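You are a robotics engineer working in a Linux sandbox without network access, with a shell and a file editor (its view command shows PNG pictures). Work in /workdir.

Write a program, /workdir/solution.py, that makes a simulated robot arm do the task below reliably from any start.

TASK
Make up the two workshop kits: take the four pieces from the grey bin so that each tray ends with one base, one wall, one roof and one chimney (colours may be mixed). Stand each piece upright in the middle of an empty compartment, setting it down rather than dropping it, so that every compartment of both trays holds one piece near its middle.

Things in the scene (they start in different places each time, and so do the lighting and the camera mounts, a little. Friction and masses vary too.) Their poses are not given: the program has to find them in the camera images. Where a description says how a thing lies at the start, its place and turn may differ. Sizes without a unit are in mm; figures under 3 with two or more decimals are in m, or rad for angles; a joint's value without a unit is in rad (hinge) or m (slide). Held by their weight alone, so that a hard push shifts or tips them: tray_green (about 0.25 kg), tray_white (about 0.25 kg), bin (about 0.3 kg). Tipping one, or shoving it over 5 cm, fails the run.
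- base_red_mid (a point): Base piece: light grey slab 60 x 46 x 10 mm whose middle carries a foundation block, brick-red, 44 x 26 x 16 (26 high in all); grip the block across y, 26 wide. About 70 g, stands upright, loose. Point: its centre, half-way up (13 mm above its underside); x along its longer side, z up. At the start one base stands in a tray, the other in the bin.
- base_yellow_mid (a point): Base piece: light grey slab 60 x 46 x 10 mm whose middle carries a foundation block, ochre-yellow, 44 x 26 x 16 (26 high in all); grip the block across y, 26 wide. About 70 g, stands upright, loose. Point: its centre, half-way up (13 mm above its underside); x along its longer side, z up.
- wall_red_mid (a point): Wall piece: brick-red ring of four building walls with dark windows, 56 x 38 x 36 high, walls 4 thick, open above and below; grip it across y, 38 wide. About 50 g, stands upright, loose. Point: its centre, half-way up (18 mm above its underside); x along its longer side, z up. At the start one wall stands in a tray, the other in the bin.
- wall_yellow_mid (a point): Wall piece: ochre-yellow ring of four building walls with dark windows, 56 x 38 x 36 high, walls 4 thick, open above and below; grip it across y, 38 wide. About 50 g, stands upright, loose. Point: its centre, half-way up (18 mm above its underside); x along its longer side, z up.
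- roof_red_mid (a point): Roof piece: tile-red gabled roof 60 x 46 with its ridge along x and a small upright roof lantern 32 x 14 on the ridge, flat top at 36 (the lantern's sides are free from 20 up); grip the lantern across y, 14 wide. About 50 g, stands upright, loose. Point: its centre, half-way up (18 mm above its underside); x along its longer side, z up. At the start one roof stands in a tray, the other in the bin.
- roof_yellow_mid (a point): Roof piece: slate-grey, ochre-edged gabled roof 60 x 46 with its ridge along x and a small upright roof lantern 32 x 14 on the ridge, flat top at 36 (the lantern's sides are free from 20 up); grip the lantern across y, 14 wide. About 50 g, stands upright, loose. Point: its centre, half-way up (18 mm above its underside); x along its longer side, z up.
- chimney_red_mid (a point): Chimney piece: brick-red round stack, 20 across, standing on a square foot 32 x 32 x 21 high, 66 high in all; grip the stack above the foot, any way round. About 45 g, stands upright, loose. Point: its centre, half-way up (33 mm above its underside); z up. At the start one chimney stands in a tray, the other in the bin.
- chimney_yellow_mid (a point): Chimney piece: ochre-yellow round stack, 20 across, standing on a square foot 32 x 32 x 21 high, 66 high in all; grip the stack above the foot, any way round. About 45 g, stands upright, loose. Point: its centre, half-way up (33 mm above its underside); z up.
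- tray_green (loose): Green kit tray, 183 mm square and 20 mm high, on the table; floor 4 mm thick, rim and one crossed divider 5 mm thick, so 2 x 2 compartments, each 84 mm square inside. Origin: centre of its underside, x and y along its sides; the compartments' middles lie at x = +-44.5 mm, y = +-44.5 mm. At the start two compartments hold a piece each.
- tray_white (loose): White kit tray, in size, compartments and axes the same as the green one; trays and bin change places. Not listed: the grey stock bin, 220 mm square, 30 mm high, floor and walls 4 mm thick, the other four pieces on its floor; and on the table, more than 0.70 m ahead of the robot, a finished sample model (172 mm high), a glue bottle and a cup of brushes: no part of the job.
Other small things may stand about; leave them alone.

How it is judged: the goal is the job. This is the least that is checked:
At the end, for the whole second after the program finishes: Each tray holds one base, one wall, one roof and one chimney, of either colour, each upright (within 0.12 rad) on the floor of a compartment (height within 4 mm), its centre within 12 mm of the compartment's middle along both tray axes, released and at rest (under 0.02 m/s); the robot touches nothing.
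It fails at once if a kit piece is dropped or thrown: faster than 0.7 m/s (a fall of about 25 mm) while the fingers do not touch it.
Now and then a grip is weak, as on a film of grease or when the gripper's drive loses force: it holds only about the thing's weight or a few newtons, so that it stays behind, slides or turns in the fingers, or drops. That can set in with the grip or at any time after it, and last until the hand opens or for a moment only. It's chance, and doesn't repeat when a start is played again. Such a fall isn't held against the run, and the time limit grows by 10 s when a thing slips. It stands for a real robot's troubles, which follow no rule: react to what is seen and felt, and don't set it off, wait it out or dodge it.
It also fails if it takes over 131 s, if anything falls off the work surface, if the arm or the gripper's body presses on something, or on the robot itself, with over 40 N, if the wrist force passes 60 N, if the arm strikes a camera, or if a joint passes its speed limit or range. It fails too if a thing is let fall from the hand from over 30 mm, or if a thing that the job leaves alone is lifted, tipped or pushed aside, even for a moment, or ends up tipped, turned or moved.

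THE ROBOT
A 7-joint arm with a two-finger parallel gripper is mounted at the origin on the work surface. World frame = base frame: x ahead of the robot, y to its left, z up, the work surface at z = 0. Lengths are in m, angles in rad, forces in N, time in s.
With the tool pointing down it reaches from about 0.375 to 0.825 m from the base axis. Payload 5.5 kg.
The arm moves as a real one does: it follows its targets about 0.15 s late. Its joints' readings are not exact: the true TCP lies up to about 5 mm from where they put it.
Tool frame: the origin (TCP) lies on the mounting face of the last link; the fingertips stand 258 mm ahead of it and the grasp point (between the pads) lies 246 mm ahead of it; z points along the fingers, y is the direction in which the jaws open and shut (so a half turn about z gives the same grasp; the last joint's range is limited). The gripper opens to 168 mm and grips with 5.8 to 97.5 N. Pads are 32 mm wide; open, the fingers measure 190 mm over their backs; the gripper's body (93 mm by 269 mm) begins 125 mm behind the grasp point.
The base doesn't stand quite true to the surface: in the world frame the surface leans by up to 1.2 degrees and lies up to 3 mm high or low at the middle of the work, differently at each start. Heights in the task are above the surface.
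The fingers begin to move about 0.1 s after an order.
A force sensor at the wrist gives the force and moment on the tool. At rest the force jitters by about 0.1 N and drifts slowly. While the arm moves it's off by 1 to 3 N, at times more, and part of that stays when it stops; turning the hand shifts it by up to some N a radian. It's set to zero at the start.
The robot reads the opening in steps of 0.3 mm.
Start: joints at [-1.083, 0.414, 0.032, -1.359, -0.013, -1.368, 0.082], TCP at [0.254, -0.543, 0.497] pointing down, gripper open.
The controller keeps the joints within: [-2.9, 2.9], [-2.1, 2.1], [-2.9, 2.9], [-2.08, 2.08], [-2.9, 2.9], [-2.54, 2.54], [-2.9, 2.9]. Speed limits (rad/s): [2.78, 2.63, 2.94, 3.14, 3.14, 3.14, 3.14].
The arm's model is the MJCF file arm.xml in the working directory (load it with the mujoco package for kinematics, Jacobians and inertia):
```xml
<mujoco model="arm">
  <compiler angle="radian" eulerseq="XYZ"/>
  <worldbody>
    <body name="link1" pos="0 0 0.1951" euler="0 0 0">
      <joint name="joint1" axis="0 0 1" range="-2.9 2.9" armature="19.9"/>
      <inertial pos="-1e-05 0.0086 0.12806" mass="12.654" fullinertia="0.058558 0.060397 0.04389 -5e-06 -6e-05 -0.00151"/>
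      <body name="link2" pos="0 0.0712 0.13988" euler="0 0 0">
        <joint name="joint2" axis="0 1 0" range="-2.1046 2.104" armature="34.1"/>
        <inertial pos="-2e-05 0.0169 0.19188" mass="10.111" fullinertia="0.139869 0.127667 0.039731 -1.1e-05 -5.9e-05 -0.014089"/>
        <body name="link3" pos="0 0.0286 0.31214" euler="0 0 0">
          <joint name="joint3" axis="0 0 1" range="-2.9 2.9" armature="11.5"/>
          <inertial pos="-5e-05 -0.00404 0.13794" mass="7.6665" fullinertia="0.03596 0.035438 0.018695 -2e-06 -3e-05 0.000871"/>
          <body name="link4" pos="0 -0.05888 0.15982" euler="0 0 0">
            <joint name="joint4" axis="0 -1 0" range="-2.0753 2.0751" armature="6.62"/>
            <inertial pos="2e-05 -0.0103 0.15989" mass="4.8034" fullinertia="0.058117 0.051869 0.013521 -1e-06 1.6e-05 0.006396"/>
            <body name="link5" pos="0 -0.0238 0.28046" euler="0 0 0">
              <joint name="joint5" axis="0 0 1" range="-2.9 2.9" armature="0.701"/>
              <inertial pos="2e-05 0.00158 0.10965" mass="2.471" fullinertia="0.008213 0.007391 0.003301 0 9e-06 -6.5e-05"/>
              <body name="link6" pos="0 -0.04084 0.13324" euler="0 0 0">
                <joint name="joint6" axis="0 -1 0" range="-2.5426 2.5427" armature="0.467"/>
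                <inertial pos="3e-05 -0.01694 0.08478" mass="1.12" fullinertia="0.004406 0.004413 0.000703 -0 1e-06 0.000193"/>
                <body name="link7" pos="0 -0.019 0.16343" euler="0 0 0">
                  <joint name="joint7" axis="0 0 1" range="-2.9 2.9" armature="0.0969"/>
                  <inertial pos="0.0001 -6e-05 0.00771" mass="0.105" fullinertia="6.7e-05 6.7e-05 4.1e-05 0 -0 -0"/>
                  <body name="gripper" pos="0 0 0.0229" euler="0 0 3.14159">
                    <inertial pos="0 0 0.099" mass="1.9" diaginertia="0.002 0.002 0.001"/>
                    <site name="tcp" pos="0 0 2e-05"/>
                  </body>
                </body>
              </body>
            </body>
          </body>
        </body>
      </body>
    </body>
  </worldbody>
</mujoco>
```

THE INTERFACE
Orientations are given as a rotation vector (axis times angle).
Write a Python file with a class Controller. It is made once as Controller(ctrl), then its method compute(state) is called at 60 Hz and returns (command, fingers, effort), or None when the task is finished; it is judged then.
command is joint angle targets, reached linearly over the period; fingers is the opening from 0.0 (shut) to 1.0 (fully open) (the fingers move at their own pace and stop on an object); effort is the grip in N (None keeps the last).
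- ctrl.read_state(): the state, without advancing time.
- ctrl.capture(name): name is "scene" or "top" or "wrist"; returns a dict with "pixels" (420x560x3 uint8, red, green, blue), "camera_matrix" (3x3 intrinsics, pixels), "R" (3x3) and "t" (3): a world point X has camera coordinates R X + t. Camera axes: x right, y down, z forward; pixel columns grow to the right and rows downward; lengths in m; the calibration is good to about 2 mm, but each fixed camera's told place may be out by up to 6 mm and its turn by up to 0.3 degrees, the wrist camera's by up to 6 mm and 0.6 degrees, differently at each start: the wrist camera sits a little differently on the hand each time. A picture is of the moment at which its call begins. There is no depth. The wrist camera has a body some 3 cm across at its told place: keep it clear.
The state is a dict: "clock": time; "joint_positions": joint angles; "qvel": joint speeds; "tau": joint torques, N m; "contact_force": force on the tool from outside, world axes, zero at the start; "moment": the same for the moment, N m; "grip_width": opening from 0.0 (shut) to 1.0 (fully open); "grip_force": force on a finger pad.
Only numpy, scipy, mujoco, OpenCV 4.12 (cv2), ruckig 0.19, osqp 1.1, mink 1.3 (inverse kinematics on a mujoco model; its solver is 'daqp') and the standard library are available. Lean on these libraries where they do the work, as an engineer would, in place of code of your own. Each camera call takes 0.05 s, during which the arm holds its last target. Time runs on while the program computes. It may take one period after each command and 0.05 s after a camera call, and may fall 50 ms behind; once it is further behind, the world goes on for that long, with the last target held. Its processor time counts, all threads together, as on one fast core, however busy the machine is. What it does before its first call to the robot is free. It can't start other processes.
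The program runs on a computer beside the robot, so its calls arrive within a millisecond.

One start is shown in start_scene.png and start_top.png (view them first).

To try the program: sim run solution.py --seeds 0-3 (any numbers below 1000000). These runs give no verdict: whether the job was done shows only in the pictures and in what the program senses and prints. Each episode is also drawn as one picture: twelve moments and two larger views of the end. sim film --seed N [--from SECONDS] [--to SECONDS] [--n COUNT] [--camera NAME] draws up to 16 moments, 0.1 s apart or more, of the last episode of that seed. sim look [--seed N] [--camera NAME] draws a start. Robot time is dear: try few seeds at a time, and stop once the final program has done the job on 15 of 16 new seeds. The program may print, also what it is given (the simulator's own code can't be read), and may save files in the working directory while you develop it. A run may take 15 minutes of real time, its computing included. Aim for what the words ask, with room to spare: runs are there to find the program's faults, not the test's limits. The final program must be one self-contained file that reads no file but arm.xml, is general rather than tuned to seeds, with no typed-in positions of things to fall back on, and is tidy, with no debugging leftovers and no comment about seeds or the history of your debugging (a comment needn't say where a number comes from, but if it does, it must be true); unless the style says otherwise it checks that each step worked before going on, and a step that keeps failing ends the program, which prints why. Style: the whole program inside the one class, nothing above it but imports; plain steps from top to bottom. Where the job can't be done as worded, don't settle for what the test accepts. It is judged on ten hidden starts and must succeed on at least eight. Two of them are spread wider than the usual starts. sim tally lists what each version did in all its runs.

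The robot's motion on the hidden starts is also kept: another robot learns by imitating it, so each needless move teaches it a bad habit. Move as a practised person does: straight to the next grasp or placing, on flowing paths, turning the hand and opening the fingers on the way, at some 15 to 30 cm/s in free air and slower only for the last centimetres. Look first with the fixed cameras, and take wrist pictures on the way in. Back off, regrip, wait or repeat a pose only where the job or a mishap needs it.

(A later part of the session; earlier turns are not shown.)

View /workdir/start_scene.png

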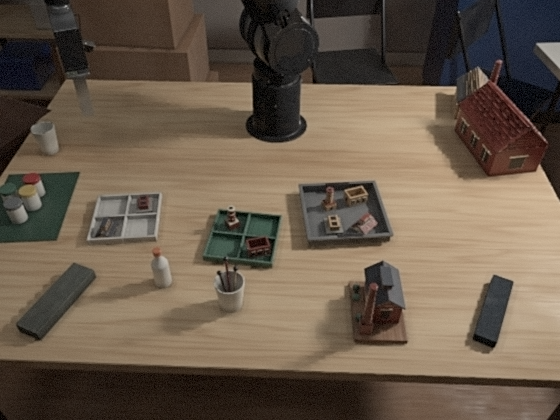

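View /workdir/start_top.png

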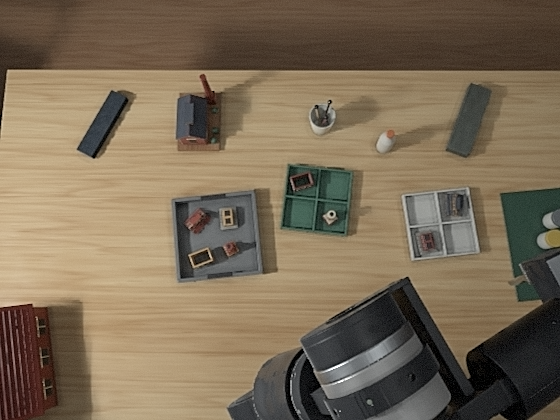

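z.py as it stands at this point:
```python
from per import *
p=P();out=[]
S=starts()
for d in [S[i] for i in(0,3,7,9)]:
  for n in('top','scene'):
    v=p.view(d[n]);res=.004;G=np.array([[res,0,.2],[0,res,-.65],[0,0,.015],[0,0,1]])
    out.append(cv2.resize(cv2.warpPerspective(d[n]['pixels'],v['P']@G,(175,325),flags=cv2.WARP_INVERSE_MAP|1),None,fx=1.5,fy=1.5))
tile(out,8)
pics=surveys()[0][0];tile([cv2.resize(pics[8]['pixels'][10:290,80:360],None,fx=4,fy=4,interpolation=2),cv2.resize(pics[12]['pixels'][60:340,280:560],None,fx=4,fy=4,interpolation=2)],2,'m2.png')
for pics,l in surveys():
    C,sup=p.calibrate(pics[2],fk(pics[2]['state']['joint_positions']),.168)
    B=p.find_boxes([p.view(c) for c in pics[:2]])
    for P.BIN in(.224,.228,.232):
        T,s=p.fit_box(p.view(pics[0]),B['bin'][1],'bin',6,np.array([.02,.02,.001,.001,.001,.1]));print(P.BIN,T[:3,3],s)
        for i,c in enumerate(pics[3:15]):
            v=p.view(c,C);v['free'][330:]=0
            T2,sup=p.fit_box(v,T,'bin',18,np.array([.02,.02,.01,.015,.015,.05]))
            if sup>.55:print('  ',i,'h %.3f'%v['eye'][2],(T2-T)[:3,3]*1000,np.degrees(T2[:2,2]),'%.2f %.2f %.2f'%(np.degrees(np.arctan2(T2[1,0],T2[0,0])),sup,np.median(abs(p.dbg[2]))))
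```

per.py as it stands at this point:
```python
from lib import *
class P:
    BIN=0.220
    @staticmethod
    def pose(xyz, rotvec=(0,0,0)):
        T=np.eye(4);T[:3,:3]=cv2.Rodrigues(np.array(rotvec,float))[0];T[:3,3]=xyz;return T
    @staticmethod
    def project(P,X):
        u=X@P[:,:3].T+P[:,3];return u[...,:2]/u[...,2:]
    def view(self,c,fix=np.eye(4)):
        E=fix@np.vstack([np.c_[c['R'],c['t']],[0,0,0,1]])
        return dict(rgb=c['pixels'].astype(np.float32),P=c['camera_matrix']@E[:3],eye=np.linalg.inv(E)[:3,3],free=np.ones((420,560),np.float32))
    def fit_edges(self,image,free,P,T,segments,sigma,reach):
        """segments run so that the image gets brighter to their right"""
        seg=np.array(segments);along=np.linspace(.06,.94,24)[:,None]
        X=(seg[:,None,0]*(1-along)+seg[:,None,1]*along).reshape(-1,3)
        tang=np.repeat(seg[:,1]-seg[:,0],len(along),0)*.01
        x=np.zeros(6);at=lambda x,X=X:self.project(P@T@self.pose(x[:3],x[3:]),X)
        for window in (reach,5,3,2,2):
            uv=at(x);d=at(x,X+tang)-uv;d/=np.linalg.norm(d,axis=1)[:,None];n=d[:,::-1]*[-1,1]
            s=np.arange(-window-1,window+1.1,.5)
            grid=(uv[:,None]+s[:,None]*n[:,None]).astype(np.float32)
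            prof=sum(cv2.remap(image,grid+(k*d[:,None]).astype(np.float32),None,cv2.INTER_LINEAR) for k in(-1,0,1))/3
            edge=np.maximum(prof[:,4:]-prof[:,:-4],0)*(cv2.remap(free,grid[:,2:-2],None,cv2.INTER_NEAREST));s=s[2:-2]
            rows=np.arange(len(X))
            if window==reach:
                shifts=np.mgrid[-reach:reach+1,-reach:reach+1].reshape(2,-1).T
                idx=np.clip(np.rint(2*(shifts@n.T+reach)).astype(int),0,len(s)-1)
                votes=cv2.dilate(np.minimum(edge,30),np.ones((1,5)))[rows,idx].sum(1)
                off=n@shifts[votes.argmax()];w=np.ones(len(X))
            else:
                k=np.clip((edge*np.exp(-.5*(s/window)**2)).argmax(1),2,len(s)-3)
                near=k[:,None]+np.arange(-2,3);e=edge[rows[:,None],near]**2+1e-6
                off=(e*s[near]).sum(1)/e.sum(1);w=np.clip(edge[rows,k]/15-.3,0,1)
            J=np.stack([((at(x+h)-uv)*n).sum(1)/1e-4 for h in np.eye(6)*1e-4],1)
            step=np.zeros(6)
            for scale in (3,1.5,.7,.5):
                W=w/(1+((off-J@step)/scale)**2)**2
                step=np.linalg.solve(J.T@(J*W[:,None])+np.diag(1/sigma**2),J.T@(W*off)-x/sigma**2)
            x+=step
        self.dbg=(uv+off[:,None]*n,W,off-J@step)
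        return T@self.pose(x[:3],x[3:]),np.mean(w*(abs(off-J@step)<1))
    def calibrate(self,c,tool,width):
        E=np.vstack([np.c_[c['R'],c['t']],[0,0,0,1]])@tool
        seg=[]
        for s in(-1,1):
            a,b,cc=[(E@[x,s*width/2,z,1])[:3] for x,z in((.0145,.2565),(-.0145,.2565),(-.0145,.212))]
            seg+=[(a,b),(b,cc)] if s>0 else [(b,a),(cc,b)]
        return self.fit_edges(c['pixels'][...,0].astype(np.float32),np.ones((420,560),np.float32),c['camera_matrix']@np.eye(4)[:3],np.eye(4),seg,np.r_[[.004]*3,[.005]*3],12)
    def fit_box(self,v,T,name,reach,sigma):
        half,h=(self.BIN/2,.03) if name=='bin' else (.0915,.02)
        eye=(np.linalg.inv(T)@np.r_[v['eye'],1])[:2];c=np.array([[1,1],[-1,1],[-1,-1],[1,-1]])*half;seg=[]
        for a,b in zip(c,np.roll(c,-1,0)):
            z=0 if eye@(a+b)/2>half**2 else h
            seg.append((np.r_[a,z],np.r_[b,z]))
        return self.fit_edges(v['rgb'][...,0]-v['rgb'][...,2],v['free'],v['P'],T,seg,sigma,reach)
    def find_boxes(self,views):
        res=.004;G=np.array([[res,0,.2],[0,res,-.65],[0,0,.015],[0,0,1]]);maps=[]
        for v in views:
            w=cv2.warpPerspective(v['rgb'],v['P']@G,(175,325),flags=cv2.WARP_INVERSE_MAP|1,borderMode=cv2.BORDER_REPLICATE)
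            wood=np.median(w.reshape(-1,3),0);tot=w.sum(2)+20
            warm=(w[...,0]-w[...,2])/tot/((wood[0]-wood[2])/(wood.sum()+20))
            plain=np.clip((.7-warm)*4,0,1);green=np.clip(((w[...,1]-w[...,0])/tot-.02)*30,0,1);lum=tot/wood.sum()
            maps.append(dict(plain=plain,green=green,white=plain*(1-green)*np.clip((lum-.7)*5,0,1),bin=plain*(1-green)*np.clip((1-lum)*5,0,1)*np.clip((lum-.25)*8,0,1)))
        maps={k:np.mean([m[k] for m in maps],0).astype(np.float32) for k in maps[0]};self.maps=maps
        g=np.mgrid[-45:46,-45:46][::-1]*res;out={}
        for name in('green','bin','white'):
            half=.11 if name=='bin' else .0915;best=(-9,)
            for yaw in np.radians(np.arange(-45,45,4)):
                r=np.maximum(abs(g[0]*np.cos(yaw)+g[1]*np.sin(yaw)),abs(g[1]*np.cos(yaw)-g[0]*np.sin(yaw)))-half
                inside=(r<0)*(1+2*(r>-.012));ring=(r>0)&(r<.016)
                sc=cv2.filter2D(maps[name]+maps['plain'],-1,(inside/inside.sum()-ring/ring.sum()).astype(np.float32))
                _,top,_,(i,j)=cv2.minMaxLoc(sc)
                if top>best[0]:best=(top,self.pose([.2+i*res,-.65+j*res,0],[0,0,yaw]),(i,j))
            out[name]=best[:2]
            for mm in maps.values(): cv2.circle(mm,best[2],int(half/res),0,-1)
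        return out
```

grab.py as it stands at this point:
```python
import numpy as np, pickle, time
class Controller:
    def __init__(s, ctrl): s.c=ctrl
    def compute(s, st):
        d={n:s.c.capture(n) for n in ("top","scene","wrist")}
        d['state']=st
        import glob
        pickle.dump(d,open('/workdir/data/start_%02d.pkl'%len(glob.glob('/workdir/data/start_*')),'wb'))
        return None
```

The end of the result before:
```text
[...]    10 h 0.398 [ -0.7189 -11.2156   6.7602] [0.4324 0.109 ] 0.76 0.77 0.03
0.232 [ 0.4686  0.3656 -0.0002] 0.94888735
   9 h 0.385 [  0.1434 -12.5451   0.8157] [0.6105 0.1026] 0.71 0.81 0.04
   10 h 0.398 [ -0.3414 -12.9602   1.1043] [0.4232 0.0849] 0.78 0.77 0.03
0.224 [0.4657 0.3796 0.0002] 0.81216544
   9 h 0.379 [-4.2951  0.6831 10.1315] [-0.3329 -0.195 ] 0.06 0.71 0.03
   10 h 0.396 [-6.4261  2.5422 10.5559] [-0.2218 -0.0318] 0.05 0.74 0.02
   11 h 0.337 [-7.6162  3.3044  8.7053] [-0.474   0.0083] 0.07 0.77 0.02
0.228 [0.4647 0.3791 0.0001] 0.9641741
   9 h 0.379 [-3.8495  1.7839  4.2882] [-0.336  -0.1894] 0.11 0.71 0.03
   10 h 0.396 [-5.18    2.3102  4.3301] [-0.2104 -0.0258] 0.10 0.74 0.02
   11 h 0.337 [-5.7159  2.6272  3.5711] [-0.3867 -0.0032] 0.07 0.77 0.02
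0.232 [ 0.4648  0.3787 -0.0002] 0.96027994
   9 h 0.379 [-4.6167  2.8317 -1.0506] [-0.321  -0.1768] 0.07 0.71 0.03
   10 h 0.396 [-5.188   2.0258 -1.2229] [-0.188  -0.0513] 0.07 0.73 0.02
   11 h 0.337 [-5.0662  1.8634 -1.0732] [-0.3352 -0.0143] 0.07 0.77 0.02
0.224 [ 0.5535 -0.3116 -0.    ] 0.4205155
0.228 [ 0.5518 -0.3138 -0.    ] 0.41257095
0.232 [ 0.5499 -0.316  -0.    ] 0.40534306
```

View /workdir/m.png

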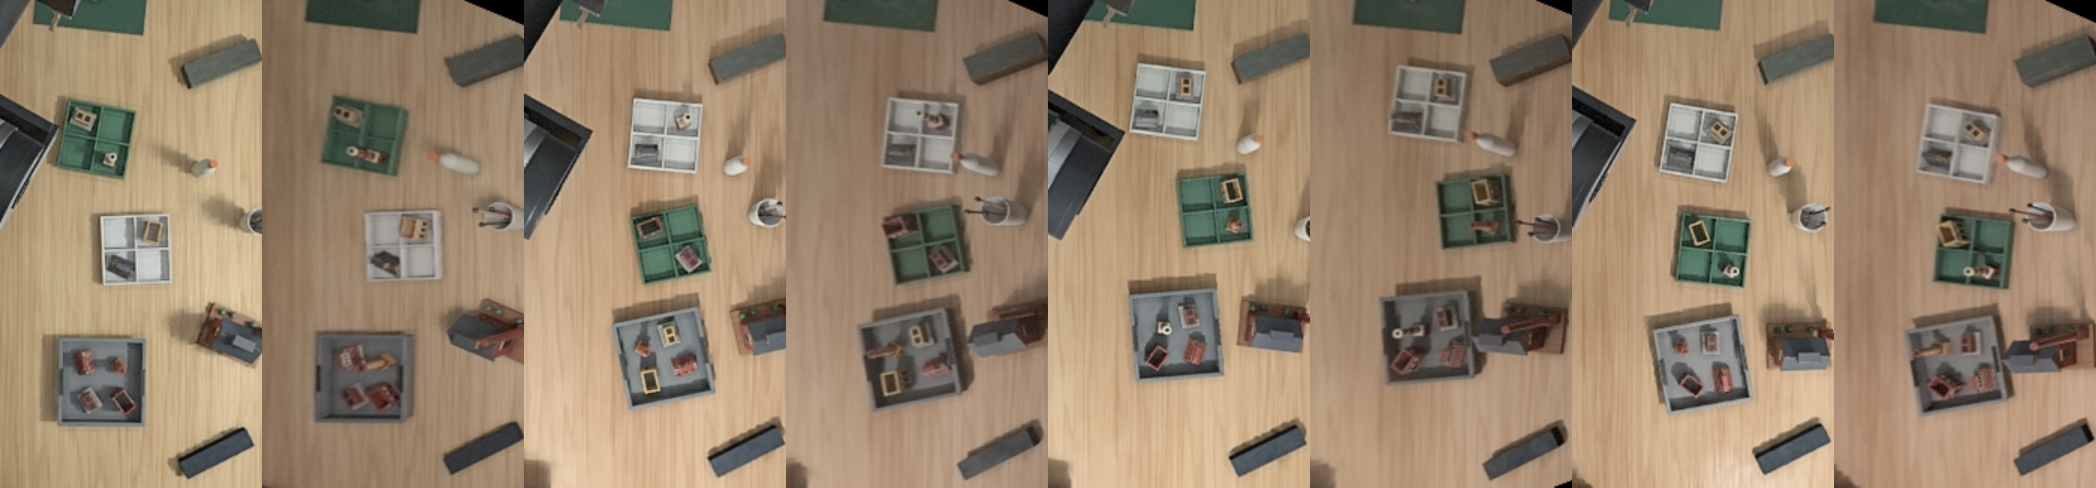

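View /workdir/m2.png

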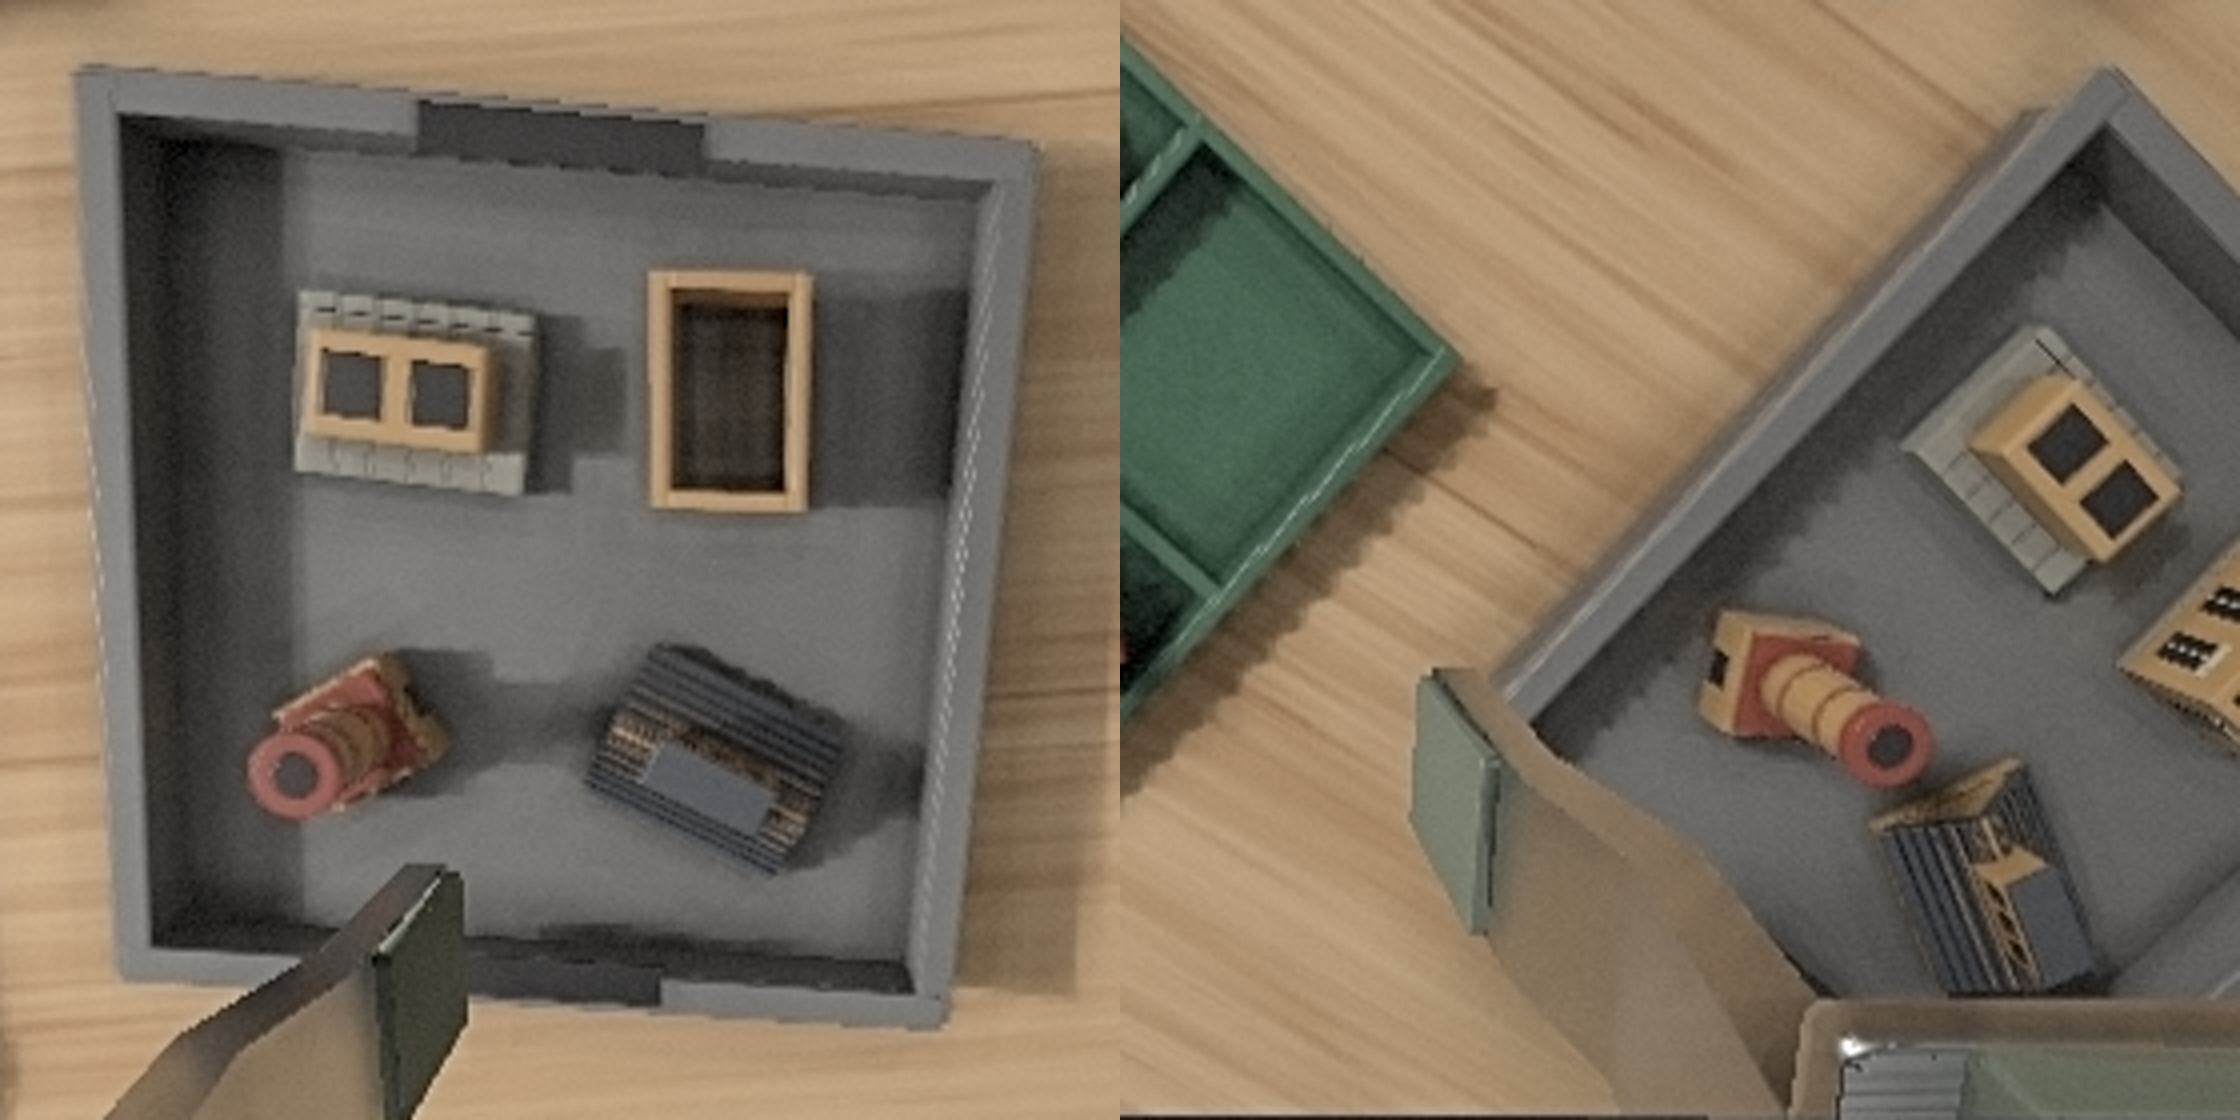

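```bash
cd /workdir; python - <<'E'
s=open('per.py').read()
s=s.replace("BIN=0.220","BIN=0.232")
s=s.replace("white=plain*(1-green)*np.clip((lum-.7)*5,0,1),bin=plain*(1-green)*np.clip((1-lum)*5,0,1)*np.clip((lum-.25)*8,0,1)","white=plain*(1-green)*np.clip(3*lum-1.8,-1,2),bin=plain*(1-green)*np.clip((lum-.25)*8,0,1)")
s=s.replace("in('green','bin','white')","in('green','white','bin')").replace("half=.11 if","half=.116 if")
s+='''
    FLOOR=dict(bin=(100,100,100),white=(150,148,144),green=(58,95,72))
    def build(self):
        red,ochre,cream,dark,slab=(150,68,56),(195,150,90),(175,165,135),(58,56,56),(138,138,124)
        def rect(a,b,x=0): return np.array([[a,b],[-a,b],[-a,-b],[a,-b]])/2+[x,0]
        def disc(d): t=np.arange(12)*np.pi/6;return np.c_[np.cos(t),np.sin(t)]*d/2
        def lid(o,z,c): return [(np.c_[o,np.full(len(o),z)],c)]
        def sides(o,z0,z1,c): return [(np.array([[*a,z0],[*b,z0],[*b,z1],[*a,z1]]),c) for a,b in zip(o,np.roll(o,-1,0))]
        def prism(o,z0,z1,c,top=None): return sides(o,z0,z1,c)+lid(o,z1,top or c)+lid(o[::-1],z0,c)
        M={}
        for name,paint,trim,tile,cap in(('red',red,cream,(115,52,45),(160,78,68)),('yellow',ochre,red,(55,57,64),(85,90,102))):
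            M['base',name]=prism(rect(60,46),0,10,slab)+prism(rect(44,26),10,26,paint)+lid(rect(15,16,10),26,dark)+lid(rect(15,16,-10),26,dark)
            o,i=rect(57,39),rect(48,30)
            M['wall',name]=lid(i,0,(35,30,26))+sides(i[::-1],0,36,np.multiply(paint,.8))+sides(o,0,36,np.multiply(paint,.85))+[f for k in range(4) for f in lid(np.array([o[k-1],o[k],i[k],i[k-1]]),36,paint)]
            e=self.E;r=self.RIDGE;edge=(125,100,65) if name=='yellow' else (130,90,70)
            roof=[(np.array([[30,23,e],[30,0,r],[-30,0,r],[-30,23,e]])[::-1]*[s,s,1],tile) for s in(1,-1)]+[(np.array([[30,-23,e],[30,23,e],[30,0,r]])*[s,s,1],edge) for s in(1,-1)]
            M['roof',name]=prism(rect(60,46),0,e,tile)+roof+prism(rect(33,15),20,36,edge,cap)
            M['chimney',name]=prism(rect(32,32),0,21,paint,trim)+sides(disc(20),21,62,paint)+prism(disc(24),62,66,trim)+lid(disc(13),66,dark)
        self.models={}
        for k,faces in M.items():
            n=np.array([np.cross(p[1]-p[0],p[2]-p[1]) for p,_ in faces],float);n/=np.linalg.norm(n,axis=1)[:,None]
            self.models[k]=(np.vstack([p for p,_ in faces])/1000,np.cumsum([0]+[len(p) for p,_ in faces]),n,np.array([c for _,c in faces],float))
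    E=3;RIDGE=24;LW=.6;HP=.006
    def features(self,rgb,res):
        f=cv2.transform(np.log(rgb+25),np.array([[1/3,1/3,1/3],[1.2,-1.2,0],[.4,.6,-1]],np.float32))
        f[...,0]=self.LW*(f[...,0]-cv2.GaussianBlur(f[...,0],(0,0),self.HP/res))*2
        return f
    def draw(self,key,R,eye,level,res,size,floor):
        pts,cut,n,col=self.models[key];X=pts@R.T;n=n@R.T
        uv=eye[:2]+(X[:,:2]-eye[:2])*((eye[2]-level)/(eye[2]-X[:,2:]))
        uv=np.rint(((uv/res+size//2)*2+.5)*16).astype(np.int32)
        img=np.empty((2*size,2*size,3),np.uint8);img[:]=floor;col=(col*(.7+.3*n[:,2:])).tolist()
        for k in np.flatnonzero(((eye-X[cut[:-1]])*n).sum(1)>0):
            cv2.fillConvexPoly(img,uv[cut[k]:cut[k+1]],col[k],cv2.LINE_8,4)
        return cv2.resize(img,(size,size),interpolation=cv2.INTER_AREA).astype(np.float32)
    def match(self,v,T,floor,at,span,res,cands,blur):
        """score maps over +-span about `at` (frame T)"""
        size=2*int(.05/res)+1;m=int(round(span/res));N=size+2*m;level=.025;o=(N//2)*res
        H=v['P']@T@np.array([[res,0,at[0]-o],[0,res,at[1]-o],[0,0,at[2]+level],[0,0,1]])
        rgb=cv2.warpPerspective(cv2.GaussianBlur(v['rgb'],(0,0),.5),H,(N,N),flags=cv2.WARP_INVERSE_MAP|1,borderMode=cv2.BORDER_REPLICATE)
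        free=cv2.warpPerspective(v['free'],H,(N,N),flags=cv2.WARP_INVERSE_MAP|1)
        f=self.features(rgb,res);k=N//2;h=min(k,int(.08/res));f[...,1:]-=np.median(f[k-h:k+h,k-h:k+h,1:].reshape(-1,2),0);f*=free[...,None]
        eye=(np.linalg.inv(T)@np.r_[v['eye'],1])[:3]-at;out=[];self.dbg=[rgb]
        for key,R in cands:
            t=cv2.GaussianBlur(self.draw(key,R,eye,level,res,size,floor),(0,0),blur/res);self.dbg.append(t)
            t=self.features(t,res);t[...,1:]-=t[0,0,1:]
            out.append(cv2.matchTemplate(f,t,cv2.TM_CCORR)/np.sqrt((t**2).sum())*res*1000)
        return np.array(out)
    def upright(self,kind,step):
        return [self.pose([0,0,0],[0,0,a])[:3,:3] for a in np.radians(np.arange(0,90 if kind=='chimney' else 180,step*(2 if kind=='chimney' else 1)))]
'''
open('per.py','w').write(s)
E
cat > z.py <<'E'
from per import *
import time,itertools
from scipy.optimize import linear_sum_assignment as lsa
p=P();p.build();out=[]
K=['base','wall','roof','chimney']
cands=[(k,R) for k in p.models for R in p.upright(k[0],15)]
for d in starts():
    vs=[p.view(d[n]) for n in('top','scene')];B=p.find_boxes(vs);t=time.time();ims=[];print()
    for n,(sc,T) in B.items():
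        S=[]
        for v in vs:
            T2,sup=p.fit_box(v,T,n,6,np.array([.02,.02,.001,.001,.001,.1]))
            S.append(p.match(v,T2,p.FLOOR[n],np.array([0,0,.004]),.08,.002,cands,.0015));
            if v is vs[0]: im=cv2.resize(p.dbg[0].astype(np.uint8),None,fx=2,fy=2,interpolation=2)
        Sv=S;S=S[0]+S[1]*.6
        for sx,sy in itertools.product((0,1),(0,1)):
            r=(slice(40+1,81) if sy else slice(0,40),slice(41,81) if sx else slice(0,40)) if n=='bin' else (slice(56,69) if sy else slice(12,25),slice(56,69) if sx else slice(12,25))
            Q=S[:,r[0],r[1]];b=Q.reshape(len(Q),-1).max(1);i=b.argmax();y,x=np.unravel_index(Q[i].argmax(),Q[i].shape);y+=r[0].start;x+=r[1].start
            per=[max(b[j] for j in range(len(b)) if cands[j][0][0]==k) for k in K]
            print(n,sx,sy,cands[i][0],np.round(per,1),(x-40)*2,(y-40)*2)
            R=cands[i][1];c=np.array([x+25,y+25])*2
            if b[i]>8:
              cv2.line(im,tuple((c-R[:2,0]*25).astype(int).tolist()),tuple((c+R[:2,0]*25).astype(int).tolist()),(0,255,255));cv2.putText(im,cands[i][0][0][0]+cands[i][0][1][0],(int(c[0])-10,int(c[1])-25),0,.5,(255,255,0))
        ims.append(im)
    out+=ims;print(time.time()-t)
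tile(out,6)
E
python z.py | head -60
```

```text

green 0 0 ('base', 'yellow') [34.6 30.8 29.8 27.7] -44 -46
green 0 1 ('wall', 'yellow') [2.3 3.1 3.1 2.5] -56 36
green 1 0 ('chimney', 'yellow') [-1.1  0.5 -1.   0.6] 32 -38
green 1 1 ('chimney', 'red') [20.8 20.3 21.6 27.5] 44 50
white 0 0 ('roof', 'yellow') [0.5 1.4 2.7 1.2] -56 -32
white 0 1 ('roof', 'yellow') [ 2.7  4.1 10.7  3.7] -40 46
white 1 0 ('wall', 'yellow') [15.2 21.8 17.  14. ] 42 -44
white 1 1 ('roof', 'yellow') [0.3 1.  2.2 0.6] 50 56
bin 0 0 ('roof', 'red') [16.6 17.8 23.9 17.1] -44 -50
bin 0 1 ('base', 'red') [15.4 10.9 12.5 12.2] -30 50
bin 1 0 ('chimney', 'yellow') [13.9 12.7 14.3 19.2] 46 -42
bin 1 1 ('wall', 'red') [20.4 26.4 23.1 17.4] 58 48
3.7537295818328857

green 0 0 ('wall', 'yellow') [32.3 39.5 30.9 25.5] -44 -42
green 0 1 ('roof', 'yellow') [0.4 1.5 1.8 0.9] -32 32
green 1 0 ('chimney', 'yellow') [-2.6 -1.2 -1.8 -0.1] 32 -32
green 1 1 ('chimney', 'yellow') [25.7 24.2 26.2 31.2] 44 48
white 0 0 ('roof', 'yellow') [0.3 1.4 2.2 1.2] -56 -32
white 0 1 ('base', 'yellow') [16.1 11.3 11.9 12.4] -32 34
white 1 0 ('roof', 'yellow') [2.5 3.8 9.3 2.9] 48 -46
white 1 1 ('roof', 'yellow') [0.4 1.1 2.8 1. ] 32 56
bin 0 0 ('wall', 'red') [ 9.8 13.5 13.4 10.9] -2 -54
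bin 0 1 ('base', 'red') [13.6 11.5 10.8 10.1] -44 42
bin 1 0 ('roof', 'red') [17.9 20.4 24.2 19.3] 24 -46
bin 1 1 ('wall', 'red') [18.9 25.6 22.  18. ] 42 48
3.1452248096466064

green 0 0 ('wall', 'yellow') [40.9 46.5 39.7 34.9] -44 -46
green 0 1 ('chimney', 'yellow') [-1.   1.4 -0.   1.5] -56 54
green 1 0 ('chimney', 'yellow') [-3.  -1.4 -2.2 -0.3] 32 -48
green 1 1 ('roof', 'red') [43.2 43.1 45.9 36. ] 46 44
white 0 0 ('roof', 'yellow') [0.5 1.2 2.6 1.2] -34 -32
white 0 1 ('base', 'red') [16.2 12.7 14.8 14.7] -40 44
white 1 0 ('chimney', 'red') [ 8.3  8.2  9.  14.2] 44 -40
white 1 1 ('roof', 'yellow') [ 0.2  0.6  2.1 -0. ] 56 56
bin 0 0 ('wall', 'yellow') [4.4 6.9 5.5 3.1] -2 -44
bin 0 1 ('chimney', 'yellow') [14.2 13.2 16.1 19.4] -46 54
bin 1 0 ('wall', 'yellow') [19.7 26.5 17.7 16.5] 50 -44
bin 1 1 ('base', 'yellow') [19.2 11.6 10.8 11.7] 44 40
2.3157687187194824

green 0 0 ('wall', 'yellow') [33.2 38.6 33.3 26.6] -50 -56
green 0 1 ('chimney', 'yellow') [-1.3  0.6 -1.2  0.7] -56 56
green 1 0 ('chimney', 'yellow') [-1.9 -0.8 -1.9  0.3] 32 -40
green 1 1 ('base', 'red') [34.2 29.  30.8 26.1] 38 46
white 0 0 ('roof', 'yellow') [0.8 1.7 2.  1.5] -56 -36
white 0 1 ('roof', 'yellow') [3.  3.8 6.8 4.1] -46 50
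white 1 0 ('chimney', 'red') [ 7.8  7.8  8.6 13.2] 42 -42
white 1 1 ('roof', 'yellow') [0.4 1.2 2.4 0.5] 56 56
bin 0 0 ('chimney', 'yellow') [13.2 11.7 14.  17.9] -48 -36
bin 0 1 ('wall', 'yellow') [18.3 24.6 15.8 14.2] -50 46
bin 1 0 ('base', 'yellow') [13.5  8.9  8.2 10.1] 28 -60
bin 1 1 ('roof', 'red') [19.1 21.7 26.3 19.9] 54 32
2.7955732345581055

green 0 0 ('base', 'yellow') [28.2 24.1 23.9 22.6] -40 -48
green 0 1 ('wall', 'yellow') [34.5 39.4 33.9 29.1] -46 38
green 1 0 ('chimney', 'red') [-2.9 -2.5 -2.9 -1.6] 32 -32
Exception ignored on flushing sys.stdout:
BrokenPipeError: [Errno 32] Broken pipe
```

```bash
cd /workdir; sed -i '1a cv2.setNumThreads(1)' lib.py; export OMP_NUM_THREADS=1 OPENBLAS_NUM_THREADS=1; python z.py >o.txt; tail -14 o.txt
```

View /workdir/m.png

```text

green 0 0 ('roof', 'yellow') [16.9 16.1 17.6 15.4] -44 -36
green 0 1 ('wall', 'yellow') [0.3 2.  0.9 1.3] -56 56
green 1 0 ('chimney', 'yellow') [-1.5 -2.1 -1.7 -1.2] 32 -38
green 1 1 ('wall', 'yellow') [36.4 42.2 35.6 29.3] 42 42
white 0 0 ('roof', 'yellow') [0.2 1.5 2.  1.4] -40 -32
white 0 1 ('chimney', 'yellow') [14.3 13.2 14.6 19.9] -50 42
white 1 0 ('base', 'red') [15.5 13.1 15.  15.1] 42 -46
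white 1 1 ('roof', 'yellow') [0.3 1.1 3.  0.2] 48 56
bin 0 0 ('roof', 'red') [20.7 24.1 29.6 21.2] -58 -52
bin 0 1 ('base', 'yellow') [16.7  9.3  9.  10.1] -44 50
bin 1 0 ('wall', 'yellow') [20.  26.2 16.6 15.8] 32 -46
bin 1 1 ('chimney', 'red') [ 5.4  3.8  5.4 13.4] 44 52
3.2677197456359863
```

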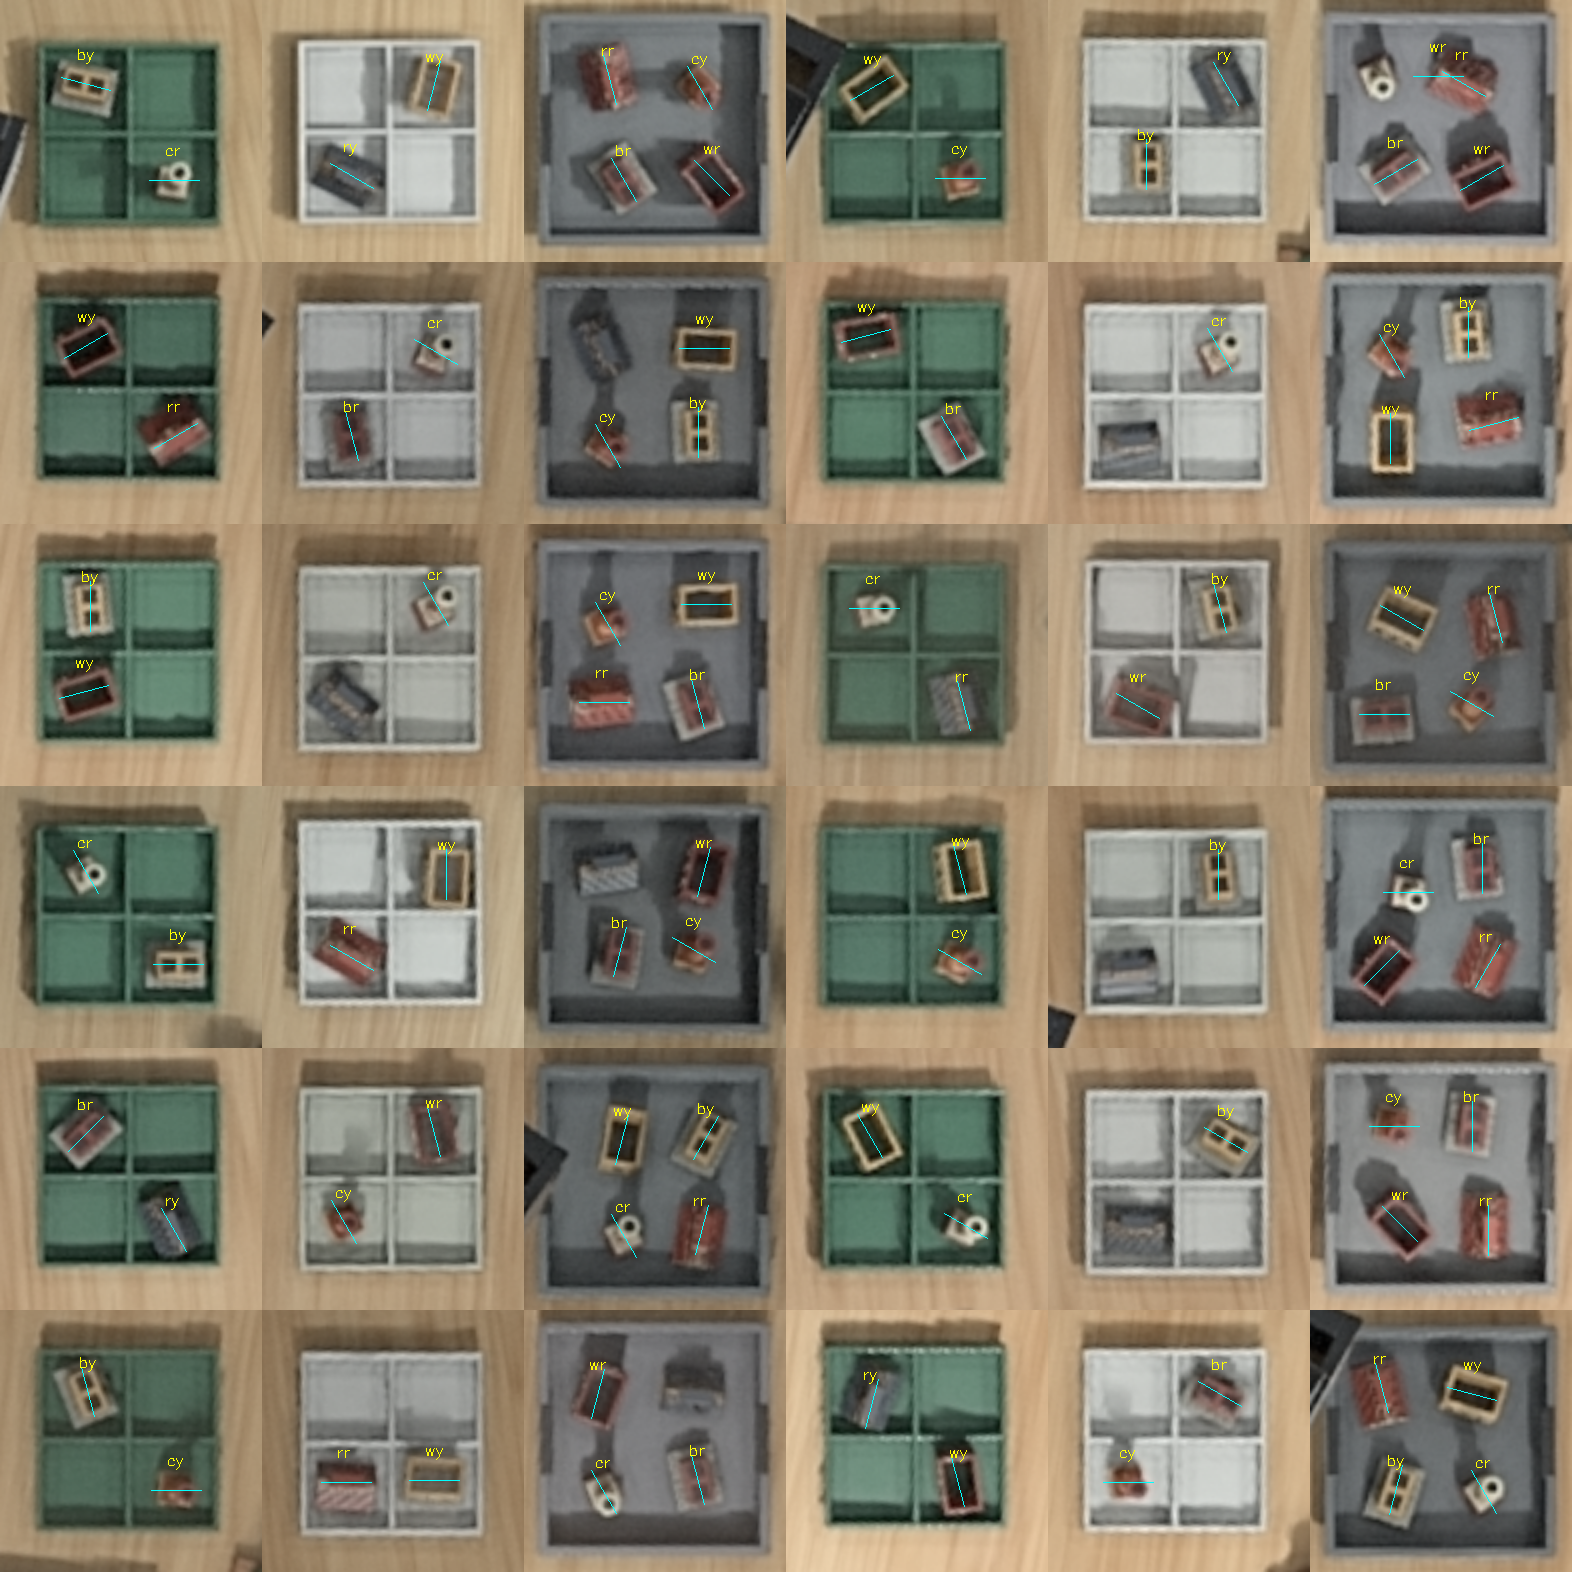

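```bash
cd /workdir; sed -i "s|'/workdir/data/start_%02d.pkl'%len(glob.glob('/workdir/data/start_\*'))|'/workdir/data/start_x%06d.pkl'%(int(d['top']['pixels'].sum())%1000000)|" grab.py; sim run grab.py --seeds 12-31 | tail -1
cat > z.py <<'E'
from per import *
import time,itertools
p=P();p.build();out=[];recs=[]
cands=[(k,R) for k in p.models for R in p.upright(k[0],15)]
for pics,l in surveys():
    C,sup=p.calibrate(pics[2],fk(pics[2]['state']['joint_positions']),.168)
    B=p.find_boxes([p.view(c) for c in pics[:2]])
    for n,(sc,T) in B.items():
        T,_=p.fit_box(p.view(pics[0]),T,n,6,np.array([.02,.02,.001,.001,.001,.1]))
        for i,c in enumerate(pics[3:15]):
            v=p.view(c,C);v['free'][330:]=0
            T2,sup=p.fit_box(v,T,n,18,np.array([.02,.02,.01,.015,.015,.05]))
            if sup<.6:continue
            for sx,sy in itertools.product((-1,1),(-1,1)):
                at=np.array([sx*.045,sy*.045,.004]);sp=.02 if n=='bin' else .01
                uv=p.project(v['P']@T2,at)
                if not(30<uv[0]<530 and 30<uv[1]<215):continue
                S=p.match(v,T2,p.FLOOR[n],at,sp,.002,cands,.0015);j,y,x=np.unravel_index(S.argmax(),S.shape)
                if S.max()<6:continue
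                at[:2]+=np.array([x,y])*.002-sp;k,R=cands[j]
                c2=[(k,R@p.pose([0,0,0],[0,0,a])[:3,:3]) for a in np.radians(np.arange(-16,17,2))]
                S=p.match(v,T2,p.FLOOR[n],at,.005,.001,c2,.0007);j,y,x=np.unravel_index(S.argmax(),S.shape);at[:2]+=np.array([x,y])*.001-.005;R=c2[j][1]
                T3=T2@p.pose(at);T3[:3,:3]=T3[:3,:3]@R
                p.match(v,T3,p.FLOOR[n],np.zeros(3),0,.0005,[(k,np.eye(3))],.0005)
                recs.append((k,n,np.hstack(p.dbg).astype(np.uint8),S.max()))
recs.sort(key=lambda r:r[0]);print([(r[0],r[1],round(r[3])) for r in recs])
sel=[]
for k in p.models:
    r=[r for r in recs if r[0]==k];r=r[::max(1,len(r)//5)][:5];sel+=[x[2] for x in r]+[recs[0][2]*0]*(5-len(r))
tile(sel,5)
E
export OMP_NUM_THREADS=1 OPENBLAS_NUM_THREADS=1; python z.py
```

View /workdir/m.png

```text
20 run
[(('base', 'red'), 'bin', 11), (('base', 'red'), 'bin', 10), (('base', 'red'), 'bin', 12), (('base', 'red'), 'bin', 12), (('base', 'red'), 'bin', 13), (('base', 'red'), 'green', 18), (('base', 'red'), 'green', 22), (('base', 'red'), 'green', 23), (('base', 'red'), 'green', 23), (('base', 'red'), 'green', 24), (('base', 'yellow'), 'bin', 13), (('base', 'yellow'), 'bin', 13), (('base', 'yellow'), 'bin', 14), (('base', 'yellow'), 'bin', 14), (('base', 'yellow'), 'green', 15), (('base', 'yellow'), 'green', 14), (('base', 'yellow'), 'green', 13), (('base', 'yellow'), 'green', 12), (('base', 'yellow'), 'white', 7), (('base', 'yellow'), 'bin', 14), (('base', 'yellow'), 'bin', 14), (('chimney', 'red'), 'white', 7), (('chimney', 'red'), 'white', 7), (('chimney', 'red'), 'green', 16), (('chimney', 'red'), 'green', 10), (('chimney', 'red'), 'green', 9), (('chimney', 'red'), 'green', 10), (('chimney', 'red'), 'bin', 11), (('chimney', 'red'), 'bin', 10), (('chimney', 'yellow'), 'bin', 15), (('chimney', 'yellow'), 'bin', 15), (('chimney', 'yellow'), 'bin', 15), (('chimney', 'yellow'), 'bin', 16), (('chimney', 'yellow'), 'bin', 12), (('chimney',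 'yellow'), 'bin', 13), (('chimney', 'yellow'), 'green', 20), (('chimney', 'yellow'), 'green', 20), (('chimney', 'yellow'), 'green', 20), (('chimney', 'yellow'), 'green', 20), (('chimney', 'yellow'), 'bin', 15), (('chimney', 'yellow'), 'bin', 15), (('roof', 'red'), 'green', 23), (('roof', 'red'), 'green', 29), (('roof', 'red'), 'green', 32), (('roof', 'red'), 'green', 34), (('roof', 'red'), 'bin', 19), (('roof', 'red'), 'bin', 22), (('roof', 'red'), 'bin', 21), (('roof', 'red'), 'bin', 18), (('roof', 'red'), 'bin', 25), (('roof', 'red'), 'bin', 27), (('roof', 'red'), 'bin', 27), (('roof', 'yellow'), 'white', 6), (('roof', 'yellow'), 'white', 7), (('wall', 'red'), 'bin', 13), (('wall', 'red'), 'bin', 13), (('wall', 'red'), 'bin', 20), (('wall', 'red'), 'bin', 18), (('wall', 'red'), 'bin', 20), (('wall', 'yellow'), 'green', 29), (('wall', 'yellow'), 'green', 23), (('wall', 'yellow'), 'bin', 19), (('wall', 'yellow'), 'bin', 20), (('wall', 'yellow'), 'bin', 22), (('wall', 'yellow'), 'bin', 25), (('wall', 'yellow'), 'green', 23), (('wall', 'yellow'), 'green', 22), (('wall', 'yellow'), 'green', 22), (('wall', 'yellow'), 'white', 7), (('wall', 'yellow'), 'green', 13), (('wall', 'yellow'), 'bin', 21), (('wall', 'yellow'), 'bin', 20), (('wall', 'yellow'), 'bin', 20)]
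```

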